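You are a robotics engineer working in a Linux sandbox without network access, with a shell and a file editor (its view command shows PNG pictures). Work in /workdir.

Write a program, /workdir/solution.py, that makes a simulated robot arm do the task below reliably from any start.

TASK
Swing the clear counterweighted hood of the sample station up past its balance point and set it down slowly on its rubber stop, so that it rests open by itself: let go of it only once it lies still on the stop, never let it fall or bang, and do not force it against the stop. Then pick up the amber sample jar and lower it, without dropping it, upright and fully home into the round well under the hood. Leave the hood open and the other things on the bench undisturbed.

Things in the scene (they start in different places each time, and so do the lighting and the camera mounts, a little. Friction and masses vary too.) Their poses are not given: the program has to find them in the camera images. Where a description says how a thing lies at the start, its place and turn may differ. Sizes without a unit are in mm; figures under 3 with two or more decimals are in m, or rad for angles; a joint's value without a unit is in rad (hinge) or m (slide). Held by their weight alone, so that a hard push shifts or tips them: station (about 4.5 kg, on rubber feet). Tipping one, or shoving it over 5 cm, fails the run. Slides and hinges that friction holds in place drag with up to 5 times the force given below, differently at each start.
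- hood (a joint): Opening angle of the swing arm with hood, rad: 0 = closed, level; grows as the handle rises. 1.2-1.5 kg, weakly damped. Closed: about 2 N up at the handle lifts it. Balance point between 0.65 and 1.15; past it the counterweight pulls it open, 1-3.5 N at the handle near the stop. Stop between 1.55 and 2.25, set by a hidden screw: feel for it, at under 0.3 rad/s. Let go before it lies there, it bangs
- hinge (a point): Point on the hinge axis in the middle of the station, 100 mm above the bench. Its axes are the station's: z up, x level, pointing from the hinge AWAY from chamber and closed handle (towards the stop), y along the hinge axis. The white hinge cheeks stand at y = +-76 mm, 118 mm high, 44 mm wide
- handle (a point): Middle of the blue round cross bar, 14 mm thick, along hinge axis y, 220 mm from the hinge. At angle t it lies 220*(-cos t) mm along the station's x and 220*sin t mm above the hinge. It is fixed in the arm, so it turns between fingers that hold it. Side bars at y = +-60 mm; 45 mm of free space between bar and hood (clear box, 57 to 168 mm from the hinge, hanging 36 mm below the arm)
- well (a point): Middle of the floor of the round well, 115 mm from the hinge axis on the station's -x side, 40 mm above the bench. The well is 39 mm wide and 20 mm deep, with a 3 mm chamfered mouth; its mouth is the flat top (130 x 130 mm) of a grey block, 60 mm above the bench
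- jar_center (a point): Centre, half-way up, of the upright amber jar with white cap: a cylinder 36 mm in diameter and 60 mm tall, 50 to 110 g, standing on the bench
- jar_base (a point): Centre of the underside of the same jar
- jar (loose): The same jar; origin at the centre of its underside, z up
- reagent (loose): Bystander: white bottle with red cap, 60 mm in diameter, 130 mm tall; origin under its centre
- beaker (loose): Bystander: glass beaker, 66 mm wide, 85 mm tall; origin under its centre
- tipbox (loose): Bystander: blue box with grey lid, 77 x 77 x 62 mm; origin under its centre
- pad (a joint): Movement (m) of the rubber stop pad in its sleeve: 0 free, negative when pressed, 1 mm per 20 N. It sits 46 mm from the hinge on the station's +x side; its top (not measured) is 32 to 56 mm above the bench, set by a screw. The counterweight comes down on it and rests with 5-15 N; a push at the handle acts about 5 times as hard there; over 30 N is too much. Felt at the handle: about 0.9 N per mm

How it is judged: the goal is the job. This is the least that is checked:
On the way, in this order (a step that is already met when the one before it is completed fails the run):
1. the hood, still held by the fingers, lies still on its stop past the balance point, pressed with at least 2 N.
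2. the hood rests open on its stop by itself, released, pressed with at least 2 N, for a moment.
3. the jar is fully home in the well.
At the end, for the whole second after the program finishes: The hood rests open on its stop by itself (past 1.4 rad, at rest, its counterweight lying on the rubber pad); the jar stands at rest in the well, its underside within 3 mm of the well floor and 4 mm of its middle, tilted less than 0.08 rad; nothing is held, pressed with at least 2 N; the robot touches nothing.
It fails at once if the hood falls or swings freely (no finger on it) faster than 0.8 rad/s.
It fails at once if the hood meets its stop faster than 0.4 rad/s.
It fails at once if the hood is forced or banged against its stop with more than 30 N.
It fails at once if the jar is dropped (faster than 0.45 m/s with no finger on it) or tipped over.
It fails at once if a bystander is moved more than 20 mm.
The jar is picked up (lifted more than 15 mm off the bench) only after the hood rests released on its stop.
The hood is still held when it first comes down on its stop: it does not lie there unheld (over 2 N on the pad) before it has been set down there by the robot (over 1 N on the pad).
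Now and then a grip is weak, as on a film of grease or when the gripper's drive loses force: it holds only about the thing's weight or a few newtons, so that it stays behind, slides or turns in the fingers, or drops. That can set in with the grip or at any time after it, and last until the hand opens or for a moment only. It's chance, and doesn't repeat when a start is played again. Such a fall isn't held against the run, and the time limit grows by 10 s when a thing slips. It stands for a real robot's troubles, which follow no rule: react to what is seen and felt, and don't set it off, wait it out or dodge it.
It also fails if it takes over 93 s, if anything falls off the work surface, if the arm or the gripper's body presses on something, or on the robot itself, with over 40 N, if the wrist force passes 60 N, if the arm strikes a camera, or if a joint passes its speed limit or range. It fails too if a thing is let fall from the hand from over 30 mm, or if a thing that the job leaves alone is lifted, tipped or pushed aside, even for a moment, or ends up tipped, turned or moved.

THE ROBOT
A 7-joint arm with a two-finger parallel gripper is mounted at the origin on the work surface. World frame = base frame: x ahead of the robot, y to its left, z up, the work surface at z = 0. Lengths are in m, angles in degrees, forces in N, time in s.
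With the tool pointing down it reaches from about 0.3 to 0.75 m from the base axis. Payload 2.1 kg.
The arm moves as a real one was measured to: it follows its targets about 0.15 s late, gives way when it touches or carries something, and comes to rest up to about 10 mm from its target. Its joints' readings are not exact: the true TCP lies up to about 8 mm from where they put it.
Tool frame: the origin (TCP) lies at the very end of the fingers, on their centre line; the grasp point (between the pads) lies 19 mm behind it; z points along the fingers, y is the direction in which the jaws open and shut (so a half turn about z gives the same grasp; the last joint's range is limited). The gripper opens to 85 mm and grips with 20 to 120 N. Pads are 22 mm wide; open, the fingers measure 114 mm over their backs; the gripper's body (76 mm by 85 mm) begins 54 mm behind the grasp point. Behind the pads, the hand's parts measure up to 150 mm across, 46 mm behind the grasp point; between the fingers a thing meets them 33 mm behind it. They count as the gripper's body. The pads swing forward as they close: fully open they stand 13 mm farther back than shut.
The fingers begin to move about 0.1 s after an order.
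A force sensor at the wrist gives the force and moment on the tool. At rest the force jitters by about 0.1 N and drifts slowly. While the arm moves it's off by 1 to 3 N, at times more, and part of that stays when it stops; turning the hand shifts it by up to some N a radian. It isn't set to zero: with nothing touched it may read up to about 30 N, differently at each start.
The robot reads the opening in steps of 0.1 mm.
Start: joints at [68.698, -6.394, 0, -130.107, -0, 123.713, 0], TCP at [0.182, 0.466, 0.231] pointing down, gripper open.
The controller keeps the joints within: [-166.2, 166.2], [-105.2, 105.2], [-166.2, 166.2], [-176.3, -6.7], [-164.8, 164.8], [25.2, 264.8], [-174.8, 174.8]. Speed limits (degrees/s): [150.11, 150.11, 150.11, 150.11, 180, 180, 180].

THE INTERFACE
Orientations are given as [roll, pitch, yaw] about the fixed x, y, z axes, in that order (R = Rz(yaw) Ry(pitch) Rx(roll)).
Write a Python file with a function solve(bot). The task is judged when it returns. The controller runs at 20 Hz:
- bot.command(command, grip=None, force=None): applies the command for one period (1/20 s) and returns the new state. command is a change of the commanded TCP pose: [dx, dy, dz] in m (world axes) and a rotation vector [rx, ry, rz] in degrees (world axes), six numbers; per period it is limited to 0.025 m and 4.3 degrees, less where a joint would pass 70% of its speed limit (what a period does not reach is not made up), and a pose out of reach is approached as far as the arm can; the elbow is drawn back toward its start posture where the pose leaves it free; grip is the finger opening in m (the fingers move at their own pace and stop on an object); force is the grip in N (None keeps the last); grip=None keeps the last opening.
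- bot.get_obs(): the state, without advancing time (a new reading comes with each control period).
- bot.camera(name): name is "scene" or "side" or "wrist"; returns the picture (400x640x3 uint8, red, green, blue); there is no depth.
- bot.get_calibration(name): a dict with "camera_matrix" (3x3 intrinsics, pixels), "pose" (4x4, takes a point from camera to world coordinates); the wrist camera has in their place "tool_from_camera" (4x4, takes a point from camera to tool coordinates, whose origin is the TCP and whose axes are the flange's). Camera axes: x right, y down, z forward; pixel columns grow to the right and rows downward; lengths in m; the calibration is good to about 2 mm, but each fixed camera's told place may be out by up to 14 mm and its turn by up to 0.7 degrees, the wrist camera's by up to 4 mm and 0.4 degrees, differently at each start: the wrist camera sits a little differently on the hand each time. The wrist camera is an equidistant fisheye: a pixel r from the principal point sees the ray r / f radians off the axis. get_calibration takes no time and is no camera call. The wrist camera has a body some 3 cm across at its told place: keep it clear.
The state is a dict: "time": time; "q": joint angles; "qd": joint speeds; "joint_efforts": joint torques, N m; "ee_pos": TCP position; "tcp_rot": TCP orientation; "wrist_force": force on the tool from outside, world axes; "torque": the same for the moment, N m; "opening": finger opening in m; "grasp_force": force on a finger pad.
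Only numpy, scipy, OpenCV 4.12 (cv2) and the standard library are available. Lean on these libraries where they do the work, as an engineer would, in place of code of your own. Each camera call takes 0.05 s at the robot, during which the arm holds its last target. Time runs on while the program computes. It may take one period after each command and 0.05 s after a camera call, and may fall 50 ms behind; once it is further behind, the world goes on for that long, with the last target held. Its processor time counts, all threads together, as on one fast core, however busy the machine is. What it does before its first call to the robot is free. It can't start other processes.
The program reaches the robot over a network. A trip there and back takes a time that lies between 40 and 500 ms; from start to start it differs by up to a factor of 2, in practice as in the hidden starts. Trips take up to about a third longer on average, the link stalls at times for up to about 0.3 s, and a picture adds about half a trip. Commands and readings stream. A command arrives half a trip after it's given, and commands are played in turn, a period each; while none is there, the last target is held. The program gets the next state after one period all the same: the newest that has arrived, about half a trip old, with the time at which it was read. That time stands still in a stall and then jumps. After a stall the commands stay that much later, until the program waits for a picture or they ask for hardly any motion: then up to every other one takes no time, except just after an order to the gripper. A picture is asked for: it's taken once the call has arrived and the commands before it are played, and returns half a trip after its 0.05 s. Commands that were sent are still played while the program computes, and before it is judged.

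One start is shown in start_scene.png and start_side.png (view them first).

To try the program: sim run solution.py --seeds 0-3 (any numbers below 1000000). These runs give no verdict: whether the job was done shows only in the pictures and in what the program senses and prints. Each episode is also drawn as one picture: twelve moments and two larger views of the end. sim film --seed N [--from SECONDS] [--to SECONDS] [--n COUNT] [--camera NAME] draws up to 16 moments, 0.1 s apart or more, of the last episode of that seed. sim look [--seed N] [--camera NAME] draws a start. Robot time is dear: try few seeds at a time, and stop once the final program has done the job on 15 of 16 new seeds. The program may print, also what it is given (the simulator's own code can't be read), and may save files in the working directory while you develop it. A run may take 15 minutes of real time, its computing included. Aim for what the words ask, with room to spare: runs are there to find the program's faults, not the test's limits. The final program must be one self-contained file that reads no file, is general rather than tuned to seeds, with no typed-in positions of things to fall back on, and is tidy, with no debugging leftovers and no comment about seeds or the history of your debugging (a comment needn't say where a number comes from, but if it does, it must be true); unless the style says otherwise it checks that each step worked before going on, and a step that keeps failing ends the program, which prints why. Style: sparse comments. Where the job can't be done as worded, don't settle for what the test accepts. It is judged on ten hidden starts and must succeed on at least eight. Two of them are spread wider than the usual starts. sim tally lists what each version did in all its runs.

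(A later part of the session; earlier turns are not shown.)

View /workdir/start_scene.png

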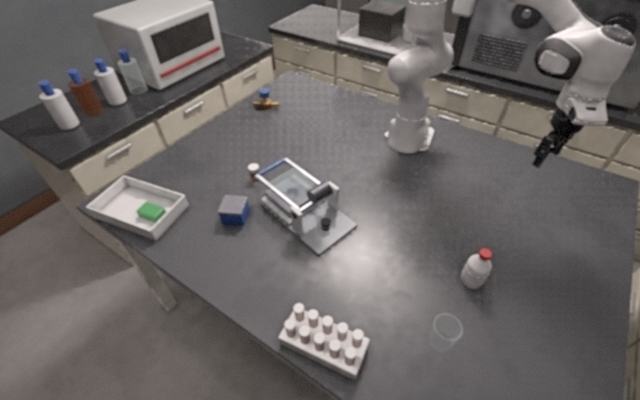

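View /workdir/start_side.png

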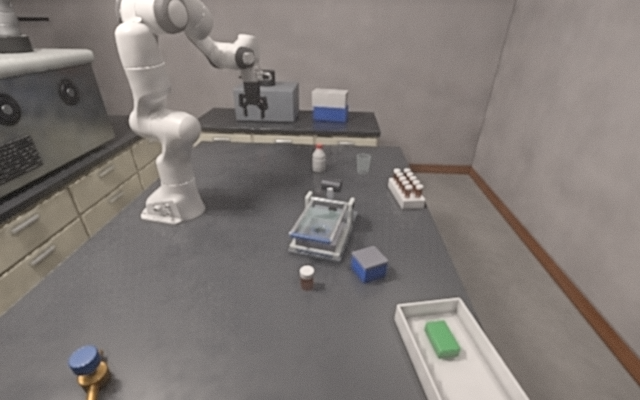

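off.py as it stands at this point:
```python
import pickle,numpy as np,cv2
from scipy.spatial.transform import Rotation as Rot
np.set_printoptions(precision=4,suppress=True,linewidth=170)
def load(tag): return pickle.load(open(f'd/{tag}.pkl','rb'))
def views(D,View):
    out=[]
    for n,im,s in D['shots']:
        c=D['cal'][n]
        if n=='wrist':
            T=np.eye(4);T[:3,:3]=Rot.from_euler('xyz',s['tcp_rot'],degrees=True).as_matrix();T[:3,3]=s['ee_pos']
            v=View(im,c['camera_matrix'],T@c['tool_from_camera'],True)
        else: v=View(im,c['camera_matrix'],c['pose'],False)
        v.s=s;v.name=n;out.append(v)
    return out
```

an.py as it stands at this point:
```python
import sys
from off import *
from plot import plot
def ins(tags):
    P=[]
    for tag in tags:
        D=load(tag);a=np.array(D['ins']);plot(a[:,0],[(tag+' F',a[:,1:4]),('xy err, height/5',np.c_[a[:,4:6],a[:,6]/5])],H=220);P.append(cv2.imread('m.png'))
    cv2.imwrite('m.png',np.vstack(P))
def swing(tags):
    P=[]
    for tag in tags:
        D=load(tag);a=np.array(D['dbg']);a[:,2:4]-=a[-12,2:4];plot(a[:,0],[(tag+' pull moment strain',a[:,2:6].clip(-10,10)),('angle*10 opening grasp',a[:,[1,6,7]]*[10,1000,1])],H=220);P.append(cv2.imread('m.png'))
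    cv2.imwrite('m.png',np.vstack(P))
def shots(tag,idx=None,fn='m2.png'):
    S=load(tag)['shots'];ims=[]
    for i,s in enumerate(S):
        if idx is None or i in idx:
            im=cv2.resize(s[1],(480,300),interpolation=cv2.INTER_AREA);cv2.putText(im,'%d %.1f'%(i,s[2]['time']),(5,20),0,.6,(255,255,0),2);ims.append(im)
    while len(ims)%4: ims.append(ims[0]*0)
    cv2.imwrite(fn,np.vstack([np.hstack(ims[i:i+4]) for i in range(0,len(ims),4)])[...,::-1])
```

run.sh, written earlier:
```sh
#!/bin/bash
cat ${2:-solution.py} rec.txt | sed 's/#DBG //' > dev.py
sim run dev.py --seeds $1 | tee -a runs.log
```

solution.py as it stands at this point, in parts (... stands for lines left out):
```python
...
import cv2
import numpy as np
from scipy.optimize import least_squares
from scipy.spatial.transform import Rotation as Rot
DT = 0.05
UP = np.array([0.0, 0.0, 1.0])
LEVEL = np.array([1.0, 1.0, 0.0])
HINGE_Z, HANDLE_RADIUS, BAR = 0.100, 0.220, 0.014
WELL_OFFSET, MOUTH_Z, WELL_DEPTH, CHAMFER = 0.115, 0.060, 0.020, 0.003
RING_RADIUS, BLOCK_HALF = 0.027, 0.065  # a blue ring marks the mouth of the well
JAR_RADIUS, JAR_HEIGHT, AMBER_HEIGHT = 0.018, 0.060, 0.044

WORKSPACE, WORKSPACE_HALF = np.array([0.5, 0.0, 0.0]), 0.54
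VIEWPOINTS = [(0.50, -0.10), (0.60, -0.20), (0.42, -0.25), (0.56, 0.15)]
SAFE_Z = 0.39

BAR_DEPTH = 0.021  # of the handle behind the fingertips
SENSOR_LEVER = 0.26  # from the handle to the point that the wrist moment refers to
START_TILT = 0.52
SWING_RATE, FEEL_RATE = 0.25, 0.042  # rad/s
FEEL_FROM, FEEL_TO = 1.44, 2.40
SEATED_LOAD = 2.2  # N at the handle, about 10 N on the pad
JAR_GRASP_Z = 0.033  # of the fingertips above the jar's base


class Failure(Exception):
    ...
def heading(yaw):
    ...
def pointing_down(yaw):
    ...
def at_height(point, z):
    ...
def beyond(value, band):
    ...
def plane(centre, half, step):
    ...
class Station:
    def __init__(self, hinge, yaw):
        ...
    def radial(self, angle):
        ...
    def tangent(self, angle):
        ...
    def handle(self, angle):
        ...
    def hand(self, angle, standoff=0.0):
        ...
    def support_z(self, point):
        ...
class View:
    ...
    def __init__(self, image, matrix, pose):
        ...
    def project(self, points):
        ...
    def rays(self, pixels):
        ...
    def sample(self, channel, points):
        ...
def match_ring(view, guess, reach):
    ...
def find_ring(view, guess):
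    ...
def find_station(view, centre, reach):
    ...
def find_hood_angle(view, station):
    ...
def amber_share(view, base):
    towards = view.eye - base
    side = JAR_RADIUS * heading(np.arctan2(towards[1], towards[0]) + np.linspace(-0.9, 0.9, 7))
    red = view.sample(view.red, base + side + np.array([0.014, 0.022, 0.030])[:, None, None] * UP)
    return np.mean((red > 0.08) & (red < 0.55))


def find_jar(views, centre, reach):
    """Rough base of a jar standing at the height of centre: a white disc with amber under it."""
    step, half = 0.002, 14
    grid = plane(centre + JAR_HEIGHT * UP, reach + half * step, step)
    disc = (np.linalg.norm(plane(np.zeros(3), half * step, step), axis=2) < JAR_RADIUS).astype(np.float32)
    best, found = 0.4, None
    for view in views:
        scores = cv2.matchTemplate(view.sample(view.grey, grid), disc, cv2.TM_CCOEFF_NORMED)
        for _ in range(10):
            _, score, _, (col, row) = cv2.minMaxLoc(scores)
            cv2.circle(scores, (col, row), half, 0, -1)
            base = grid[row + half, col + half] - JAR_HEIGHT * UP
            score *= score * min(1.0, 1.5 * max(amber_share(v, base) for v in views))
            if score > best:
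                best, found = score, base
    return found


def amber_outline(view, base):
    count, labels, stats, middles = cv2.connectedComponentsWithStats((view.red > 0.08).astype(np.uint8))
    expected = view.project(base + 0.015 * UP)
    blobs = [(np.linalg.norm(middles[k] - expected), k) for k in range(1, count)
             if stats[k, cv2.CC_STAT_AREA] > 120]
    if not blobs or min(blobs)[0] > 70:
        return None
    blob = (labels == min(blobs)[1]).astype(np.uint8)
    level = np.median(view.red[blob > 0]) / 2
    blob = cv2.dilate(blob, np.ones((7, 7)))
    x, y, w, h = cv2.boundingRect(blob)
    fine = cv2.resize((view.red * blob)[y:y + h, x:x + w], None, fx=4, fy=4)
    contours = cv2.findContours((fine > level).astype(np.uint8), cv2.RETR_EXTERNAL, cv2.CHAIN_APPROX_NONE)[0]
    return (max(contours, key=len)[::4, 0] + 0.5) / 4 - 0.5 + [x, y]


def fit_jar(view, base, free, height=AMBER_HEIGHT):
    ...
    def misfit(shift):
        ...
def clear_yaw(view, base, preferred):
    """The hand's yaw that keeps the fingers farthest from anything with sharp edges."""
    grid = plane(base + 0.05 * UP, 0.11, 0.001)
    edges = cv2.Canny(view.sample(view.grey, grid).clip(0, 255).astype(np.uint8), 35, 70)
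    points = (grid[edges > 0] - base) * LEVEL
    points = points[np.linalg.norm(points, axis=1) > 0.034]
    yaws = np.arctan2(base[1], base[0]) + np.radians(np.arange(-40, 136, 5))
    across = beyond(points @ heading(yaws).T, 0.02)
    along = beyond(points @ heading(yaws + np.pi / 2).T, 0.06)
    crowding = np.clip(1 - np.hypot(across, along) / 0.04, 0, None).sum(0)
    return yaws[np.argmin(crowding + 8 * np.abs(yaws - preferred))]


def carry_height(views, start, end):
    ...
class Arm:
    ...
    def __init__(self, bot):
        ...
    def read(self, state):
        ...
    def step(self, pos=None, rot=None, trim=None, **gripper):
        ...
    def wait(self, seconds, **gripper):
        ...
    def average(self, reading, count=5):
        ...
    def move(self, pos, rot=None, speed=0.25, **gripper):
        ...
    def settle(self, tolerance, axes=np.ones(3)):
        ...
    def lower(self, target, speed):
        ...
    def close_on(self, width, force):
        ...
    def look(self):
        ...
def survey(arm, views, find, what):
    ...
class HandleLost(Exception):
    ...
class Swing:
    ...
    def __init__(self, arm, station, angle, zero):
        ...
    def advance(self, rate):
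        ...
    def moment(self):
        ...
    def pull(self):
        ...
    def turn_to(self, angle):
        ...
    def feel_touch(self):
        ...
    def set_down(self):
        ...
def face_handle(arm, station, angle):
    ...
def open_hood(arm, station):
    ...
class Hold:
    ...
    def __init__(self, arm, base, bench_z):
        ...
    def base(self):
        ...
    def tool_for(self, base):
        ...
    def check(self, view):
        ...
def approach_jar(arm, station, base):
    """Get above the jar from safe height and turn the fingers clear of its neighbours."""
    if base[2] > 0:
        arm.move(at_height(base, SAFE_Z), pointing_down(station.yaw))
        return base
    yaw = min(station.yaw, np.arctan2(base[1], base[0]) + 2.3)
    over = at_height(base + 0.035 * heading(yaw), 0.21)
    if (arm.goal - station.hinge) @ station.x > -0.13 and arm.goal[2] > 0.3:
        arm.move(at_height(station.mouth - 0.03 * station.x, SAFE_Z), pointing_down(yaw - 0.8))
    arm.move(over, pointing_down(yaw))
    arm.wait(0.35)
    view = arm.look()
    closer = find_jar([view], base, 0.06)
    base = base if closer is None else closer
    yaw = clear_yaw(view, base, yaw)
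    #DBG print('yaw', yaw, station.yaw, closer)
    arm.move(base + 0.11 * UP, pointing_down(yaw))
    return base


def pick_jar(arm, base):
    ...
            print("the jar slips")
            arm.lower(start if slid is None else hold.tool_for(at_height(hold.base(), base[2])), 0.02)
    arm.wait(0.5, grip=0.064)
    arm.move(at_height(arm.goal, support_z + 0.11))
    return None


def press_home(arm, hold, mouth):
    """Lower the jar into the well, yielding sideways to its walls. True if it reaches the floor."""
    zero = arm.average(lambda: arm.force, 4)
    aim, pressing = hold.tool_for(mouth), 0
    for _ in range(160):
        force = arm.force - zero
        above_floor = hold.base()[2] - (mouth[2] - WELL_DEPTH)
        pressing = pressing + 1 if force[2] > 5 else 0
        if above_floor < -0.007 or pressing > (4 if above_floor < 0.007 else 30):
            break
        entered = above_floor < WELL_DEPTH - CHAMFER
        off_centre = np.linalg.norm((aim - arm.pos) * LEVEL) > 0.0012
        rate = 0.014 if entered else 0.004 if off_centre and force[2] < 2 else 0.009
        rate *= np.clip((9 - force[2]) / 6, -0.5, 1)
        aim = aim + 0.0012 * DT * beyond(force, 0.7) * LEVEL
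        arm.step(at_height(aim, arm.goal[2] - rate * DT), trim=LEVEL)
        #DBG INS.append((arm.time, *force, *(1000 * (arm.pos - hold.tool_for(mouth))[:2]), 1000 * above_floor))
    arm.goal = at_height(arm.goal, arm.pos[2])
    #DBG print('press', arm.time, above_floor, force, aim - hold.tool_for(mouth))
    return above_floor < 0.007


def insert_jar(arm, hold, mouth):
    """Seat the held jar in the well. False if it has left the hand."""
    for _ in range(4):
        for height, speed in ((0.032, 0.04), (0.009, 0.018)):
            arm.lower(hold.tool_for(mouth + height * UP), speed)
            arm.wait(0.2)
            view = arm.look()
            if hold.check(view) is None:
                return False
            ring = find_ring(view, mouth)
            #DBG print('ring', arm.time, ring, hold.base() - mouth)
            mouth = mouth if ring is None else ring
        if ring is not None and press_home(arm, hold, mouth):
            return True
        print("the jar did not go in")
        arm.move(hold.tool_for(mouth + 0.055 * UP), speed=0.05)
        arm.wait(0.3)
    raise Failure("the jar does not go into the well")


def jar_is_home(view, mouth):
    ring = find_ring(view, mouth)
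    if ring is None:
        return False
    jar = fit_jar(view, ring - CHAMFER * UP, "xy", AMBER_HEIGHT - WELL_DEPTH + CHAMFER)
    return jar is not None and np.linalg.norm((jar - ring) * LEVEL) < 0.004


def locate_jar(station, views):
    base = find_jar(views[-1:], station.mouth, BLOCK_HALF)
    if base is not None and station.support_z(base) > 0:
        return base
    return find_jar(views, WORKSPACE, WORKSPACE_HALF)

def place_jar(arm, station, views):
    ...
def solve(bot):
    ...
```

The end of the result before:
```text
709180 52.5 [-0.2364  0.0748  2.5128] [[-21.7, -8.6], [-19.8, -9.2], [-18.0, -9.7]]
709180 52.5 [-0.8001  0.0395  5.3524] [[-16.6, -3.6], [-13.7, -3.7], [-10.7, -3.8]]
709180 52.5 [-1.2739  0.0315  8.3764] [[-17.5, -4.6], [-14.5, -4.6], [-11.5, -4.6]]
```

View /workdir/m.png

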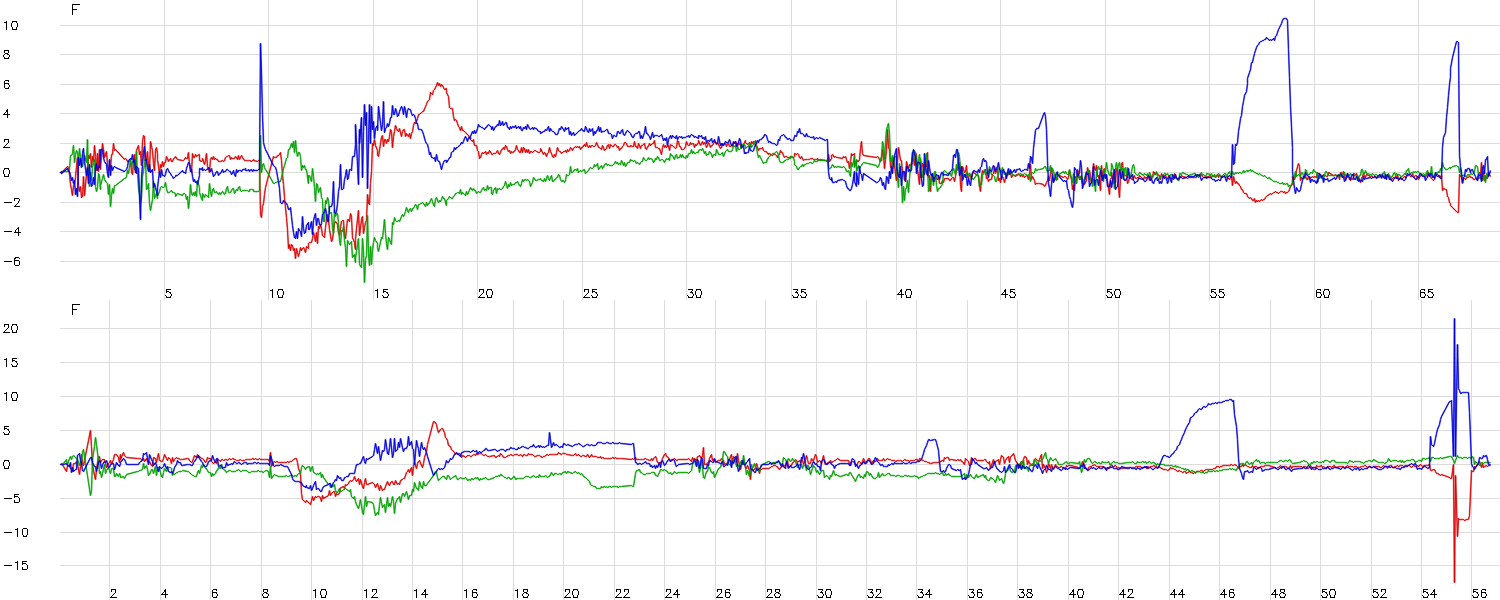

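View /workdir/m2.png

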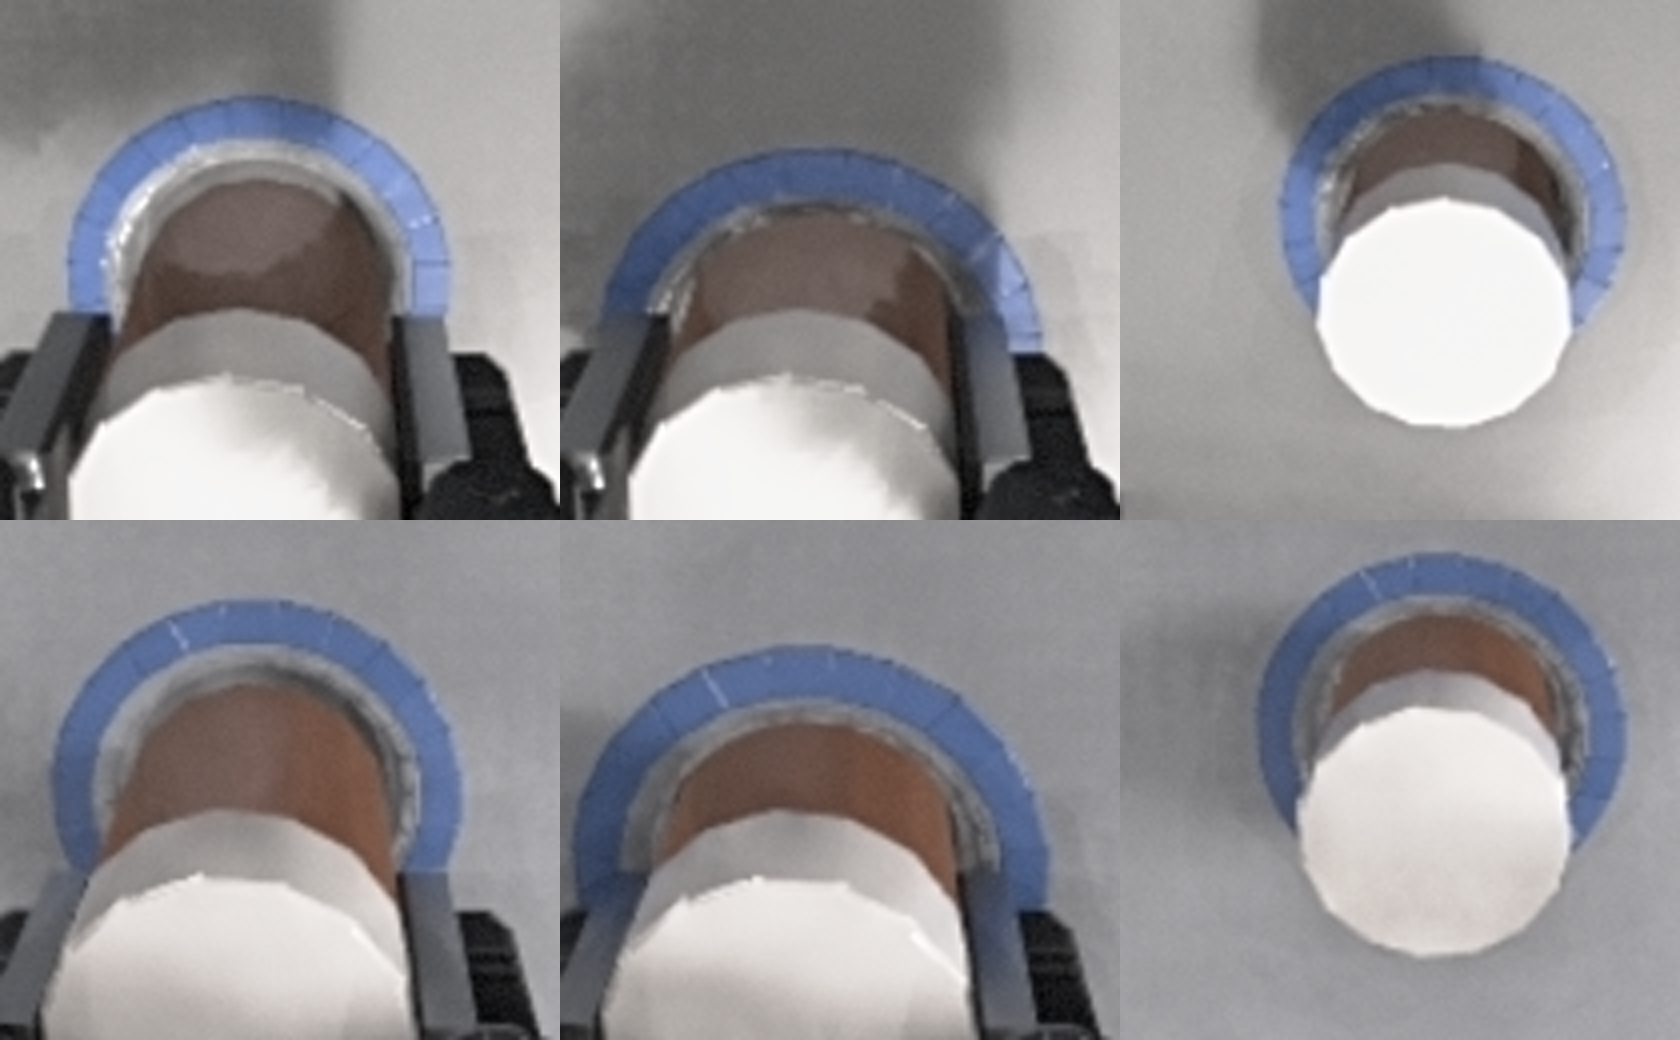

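```bash
cd /workdir; python3 - <<'E'
s=open('solution.py').read()
def rep(a,b):
    global s
    assert s.count(a)==1,a
    s=s.replace(a,b)
a=s.index('def find_jar(');b=s.index('def amber_outline')
s=s[:a]+'''def match_caps(view, centre, reach, count):
    """Scores and bases of the best jar-sized bright discs, for jars standing at the height of centre."""
    step, half = 0.002, 14
    grid = plane(centre + JAR_HEIGHT * UP, reach + half * step, step)
    disc = np.linalg.norm(plane(np.zeros(3), half * step, step), axis=2) < JAR_RADIUS
    scores = cv2.matchTemplate(view.sample(view.grey, grid), disc.astype(np.float32), cv2.TM_CCOEFF_NORMED)
    for _ in range(count):
        _, score, _, (col, row) = cv2.minMaxLoc(scores)
        cv2.circle(scores, (col, row), half, 0, -1)
        yield score, at_height(grid[row + half, col + half], centre[2])


def find_jar(views, centre, reach):
    best, found = 0.4, None
    for view in views:
        for score, base in match_caps(view, centre, reach, 10):
            score = score ** 2 * min(1.0, 1.5 * max(amber_share(v, base) for v in views))
            if score > best:
                best, found = score, base
    return found


'''+s[b:]
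rep('''    closer = find_jar([view], base, 0.06)
    base = base if closer is None else closer
''','''    score, closer = next(match_caps(view, base, 0.05, 1))
    base = closer if score > 0.65 else base
''')
a=s.index('def press_home(');b=s.index('def jar_is_home')
s=s[:a]+'''def press_home(arm, hold, mouth):
    """Lower the jar into the well, yielding to its rim and walls. True if it reaches the floor."""
    zero = arm.average(lambda: np.r_[arm.force, arm.torque], 3)
    target, give, pressing = hold.tool_for(mouth), np.zeros(3), 0
    for _ in range(200):
        force, torque = arm.force - zero[:3], arm.torque - zero[3:]
        above_floor = hold.base()[2] - (mouth[2] - WELL_DEPTH)
        seated = above_floor < 0.007
        pressing = pressing + 1 if force[2] > 3.5 else 0
        if above_floor < -0.007 or pressing > (5 if seated else 50):
            break
        if above_floor < WELL_DEPTH - 2 * CHAMFER:
            give += 0.001 * DT * beyond(force, 0.7) * LEVEL * (not seated)
        elif force[2] > 2:
            lever = arm.rot.apply(hold.offset + SENSOR_DEPTH * UP)
            side = np.cross(UP, torque - np.cross(lever, force))  # towards the touching edge
            give -= 0.002 * DT * side / max(np.linalg.norm(side), 0.06)
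        give *= 0.003 / max(np.linalg.norm(give), 0.003)
        rate = 0.011 * np.clip((6 - force[2]) / 4, -0.5, 1)
        arm.step(at_height(target + give, arm.goal[2] - rate * DT), trim=1.3 * LEVEL)
        #DBG INS.append((arm.time, *force, *(1000 * (arm.pos - hold.tool_for(mouth))[:2]), 1000 * above_floor))
    #DBG print('press', arm.time, above_floor, force, give)
    for _ in range(20):  # a pressing hand would spring down as it lets go
        if arm.force[2] - zero[2] < 2.5:
            break
        arm.step(arm.goal + 0.015 * DT * UP)
    arm.goal = at_height(arm.goal, arm.pos[2])
    return seated


def insert_jar(arm, hold, mouth):
    """Seat the held jar in the well, unless it leaves the hand first."""
    for _ in range(3):
        for height, speed in ((0.036, 0.04), (0.019, 0.02)):
            arm.lower(hold.tool_for(mouth + height * UP), speed)
            arm.wait(0.15)
            view = arm.look()
            if hold.check(view) is None:
                return
            ring = find_ring(view, mouth)
            #DBG print('ring', arm.time, ring, hold.base() - mouth)
            mouth = mouth if ring is None else ring
        if ring is not None and press_home(arm, hold, mouth):
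            return
        print("the jar did not go in")
        arm.move(hold.tool_for(mouth + 0.055 * UP), speed=0.05)
        arm.wait(0.3)
    raise Failure("the jar does not go into the well")


'''+s[b:]
rep('SENSOR_LEVER = 0.26  # from the handle to the point that the wrist moment refers to\n','SENSOR_DEPTH = 0.28  # behind the fingertips, of the point that the wrist moment refers to\nSENSOR_LEVER = SENSOR_DEPTH - BAR_DEPTH\n')
open('solution.py','w').write(s)
E
cat > t6.py <<'E'
from off import *
from solution import *
rows=[]
for tag,k,pts in(('206562',6,[[.5,-.345],[.72,-.39],[.35,-.3]]),('866939',6,[[.5,-.4],[.66,-.3]]),('062830',6,[[.53,-.33],[.65,-.35]]),('709180',5,[[.62,-.36]])):
    v=views(load(tag),lambda a,b,c,d:View(a,b,c))[k]
    for p in pts:
        g=v.sample(v.grey,plane(np.r_[p,.05],.11,.001)).clip(0,255).astype(np.uint8)
        rows.append(np.vstack([g,cv2.Canny(g,35,70),cv2.Canny(g,70,110),255*(np.abs(cv2.GaussianBlur(g*1.,(0,0),1)-cv2.GaussianBlur(g*1.,(0,0),2))>3).astype(np.uint8)]))
cv2.imwrite('m.png',np.hstack(rows))
E
python3 t6.py; ./run.sh 8-11 | grep -v fit
```

View /workdir/m.png

```text
seed 8: ran (65.17 s, 0.18 s of it while the program computed)
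  peaks (forces smoothed over 0.04 s; joint_speed as a share of its limit): {'wrist_N': 22.42, 'joint_speed': 0.46}
  printed:
    held 9.475
      load 23.6667 1.709 3.17
    down 24.4167 [-0.0055  0.0005  0.008 ]
    angle 26.8833 1.6675000000000013 1.7089625685662808
    yaw 0.43286049139259997 1.7225614883610787 [ 0.482 -0.34   0.   ]
    lifted 37.1583 [0.0007 0.0038 0.0311] 0.0007288284515520119 [ 0.5007 -0.3506  0.0111]
    ring 40.5667 [ 0.5156 -0.0677  0.0539] [0.0024 0.0004 0.0312]
    ring 41.75 [ 0.5168 -0.0677  0.0539] [-0.0018  0.0005  0.02  ]
    press 48.0 0.01904915627955186 [ 0.3901 -1.2285  7.6127] [-0.0003  0.0021  0.    ]
    the jar did not go in
    ring 51.675 [ 0.5178 -0.0684  0.0539] [-0.0051  0.0004  0.0345]
    ring 52.9083 [ 0.5164 -0.0676  0.0539] [-0.0001  0.0003  0.0181]
    press 60.6583 -0.0006588495273709555 [-7.5815 10.8968 17.3053] [-0.0004  0.003   0.    ]
    done: the hood is open and the jar is in the well
    tag 642966
seed 9: ran (50.63 s, 0.21 s of it while the program computed)
  peaks (forces smoothed over 0.04 s; joint_speed as a share of its limit): {'wrist_N': 6.69, 'joint_speed': 0.44}
  printed:
    held 8.325
      load 22.7917 1.726 1.81
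      load 23.5417 1.732 2.35
    down 24.2917 [-0.0021 -0.0011  0.0034]
    angle 26.7417 1.7150000000000016 1.7320625685662807
    yaw 1.5995706134400844 1.73594500468219 [ 0.546 -0.432  0.   ]
    lifted 35.7833 [ 0.002  -0.0006  0.0305] 0.000382283413052735 [ 0.5589 -0.4378  0.0231]
    ring 40.0917 [ 0.6481 -0.0612  0.0674] [ 0.0038 -0.003   0.0311]
    ring 41.1083 [ 0.6481 -0.0609  0.0674] [0.0006 0.0002 0.0174]
    press 46.4083 -9.292696229407094e-05 [-1.6021  0.0027  6.4909] [-0.0001  0.0011  0.    ]
    done: the hood is open and the jar is in the well
    tag 117085
seed 10: ran (53.29 s, 0.18 s of it while the program computed)
  peaks (forces smoothed over 0.04 s; joint_speed as a share of its limit): {'wrist_N': 10.08, 'joint_speed': 0.5}
  printed:
    held 10.3583
      load 28.8583 1.887 2.71
    down 29.6083 [-0.0068  0.0007  0.0075]
    angle 31.8917 1.8525000000000018 1.88746256856628
    yaw 0.8830672824618053 1.3487143913868074 [ 0.432 -0.196  0.   ]
    lifted 40.6583 [0.0011 0.0043 0.0322] 0.0008421555979721013 [ 0.4496 -0.2004  0.0108]
    ring 42.9417 [ 0.5328 -0.0863  0.0558] [0.0068 0.0027 0.0347]
    ring 44.2333 [ 0.5328 -0.0863  0.0558] [-0.0003  0.0007  0.0183]
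    press 48.7333 0.0008291710027871629 [-1.6963  1.3381  6.628 ] [0. 0. 0.]
    done: the hood is open and the jar is in the well
    tag 157032
seed 11: ran (60.43 s, 0.19 s of it while the program computed)
  peaks (forces smoothed over 0.04 s; joint_speed as a share of its limit): {'wrist_N': 8.87, 'joint_speed': 0.62}
  printed:
    held 10.3917
      load 31.975 2.024 2.04
      load 32.725 2.03 2.84
    down 33.475 [-0.008   0.0012  0.0089]
    angle 35.9 1.9875000000000016 2.0302625685662794
    yaw 0.16219883346338237 1.2793395776224612 [ 0.448 -0.322  0.   ]
    lifted 45.55 [-0.0036  0.001   0.0328] 0.0019074392788555414 [ 0.4713 -0.3313  0.0071]
    ring 48.8917 [ 0.6109 -0.0919  0.052 ] [ 0.0082 -0.0012  0.0349]
    ring 50.225 [ 0.6127 -0.0933  0.052 ] [-0.0045  0.0006  0.0188]
    press 56.075 0.0008471013869654487 [-2.1966  0.4789  6.7371] [0.0009 0.0016 0.    ]
    done: the hood is open and the jar is in the well
    tag 179840
seed 8 drawn, picture: /workdir/pics/film_14_8.png
seed 9 drawn, picture: /workdir/pics/film_14_9.png
seed 10 drawn, picture: /workdir/pics/film_14_10.png
seed 11 drawn, picture: /workdir/pics/film_14_11.png
4 run
```

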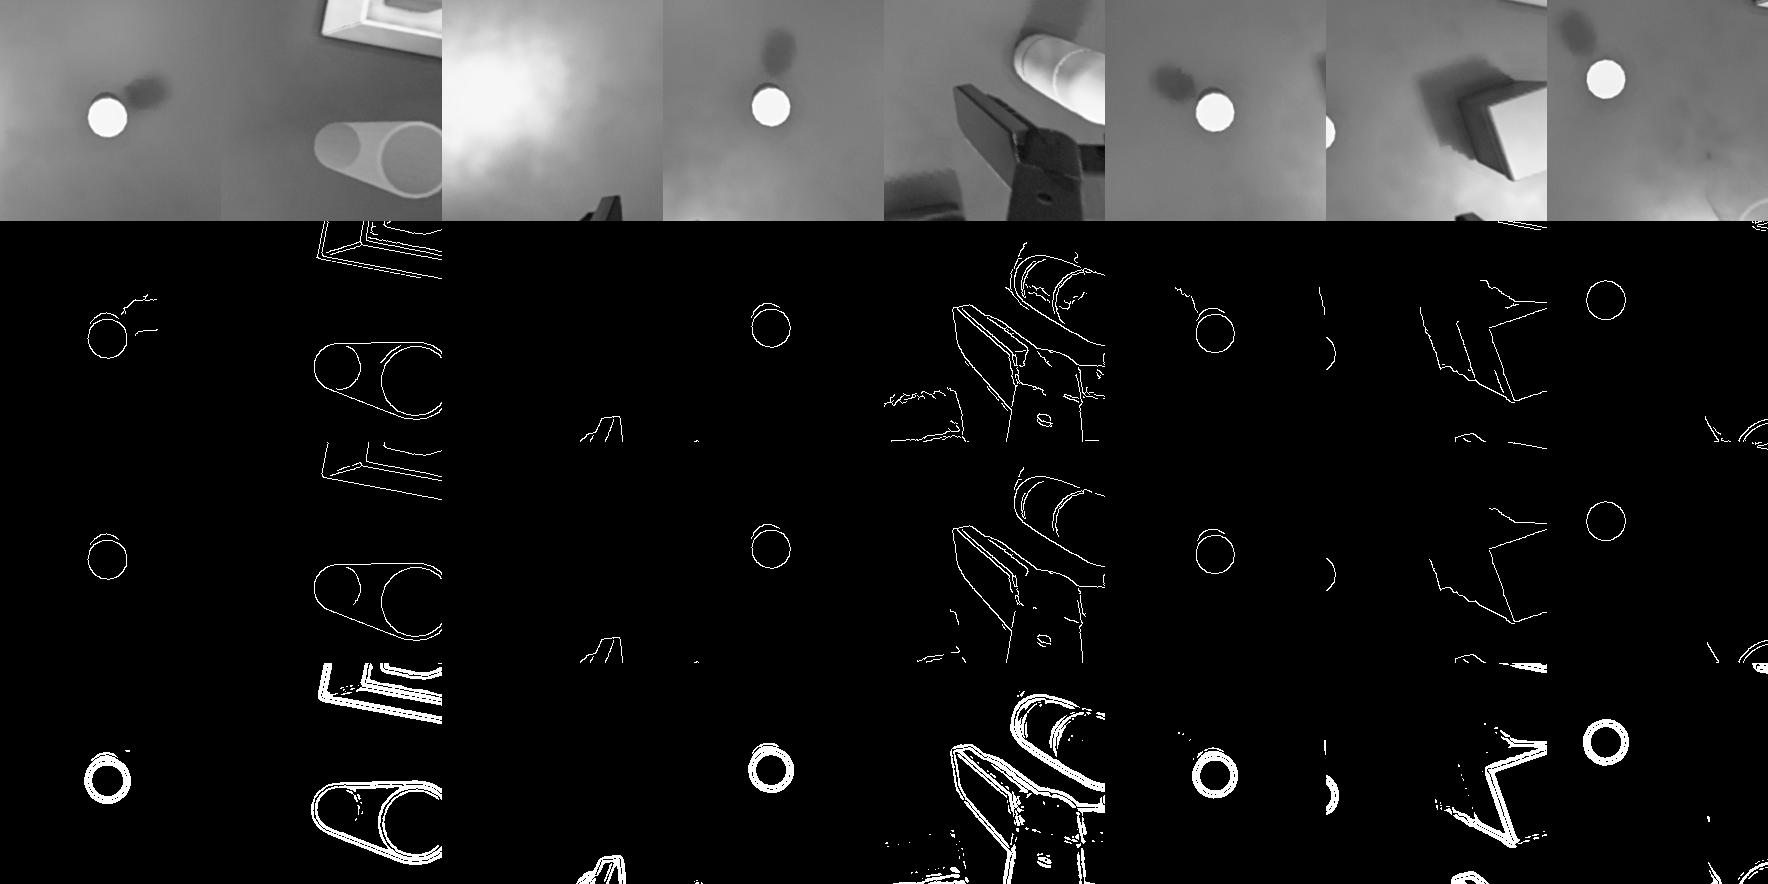

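```bash
cd /workdir; sed -i 's/astype(np.uint8), 35, 70)/astype(np.uint8), 70, 110)/' solution.py; python3 -c "
from an import *
ins(['642966','117085','157032','179840']);shots('642966',range(4,16))"; grep -A40 'seed 8: ran' runs.log | grep -E 'fit|seed'
```

View /workdir/m.png

View /workdir/m2.png

```text
seed 8: ran (65.17 s, 0.18 s of it while the program computed)
       fit xyz [ 0.4897 -0.3426 -0.0061] [ 0.0077 -0.0026 -0.0061] 0.99
       fit xy [ 0.4939 -0.3461 -0.0061] [ 0.0042 -0.0035] 1.0
       fit z [ 0.5007 -0.3506  0.0104] [-0.0007] 0.9
       fit z [ 0.5205 -0.0764  0.0837] [-0.0014] 0.7
       fit z [ 0.5138 -0.0673  0.0745] [0.0006] 0.83
       fit z [ 0.5118 -0.0673  0.0904] [0.0019] 0.85
       fit z [ 0.5177 -0.0682  0.0737] [0.0016] 0.76
       fit xy [ 0.5099 -0.065   0.0509] [-0.0018 -0.0013] 0.67
seed 9: ran (50.63 s, 0.21 s of it while the program computed)
       fit xyz [ 0.5466 -0.4322  0.0074] [ 0.0006 -0.0002  0.0074] 1.0
       fit xy [ 0.5487 -0.4307  0.0074] [0.0022 0.0015] 1.0
       fit z [ 0.5589 -0.4378  0.0235] [0.0004] 0.91
       fit z [ 0.6559 -0.062   0.097 ] [-0.0015] 0.84
```

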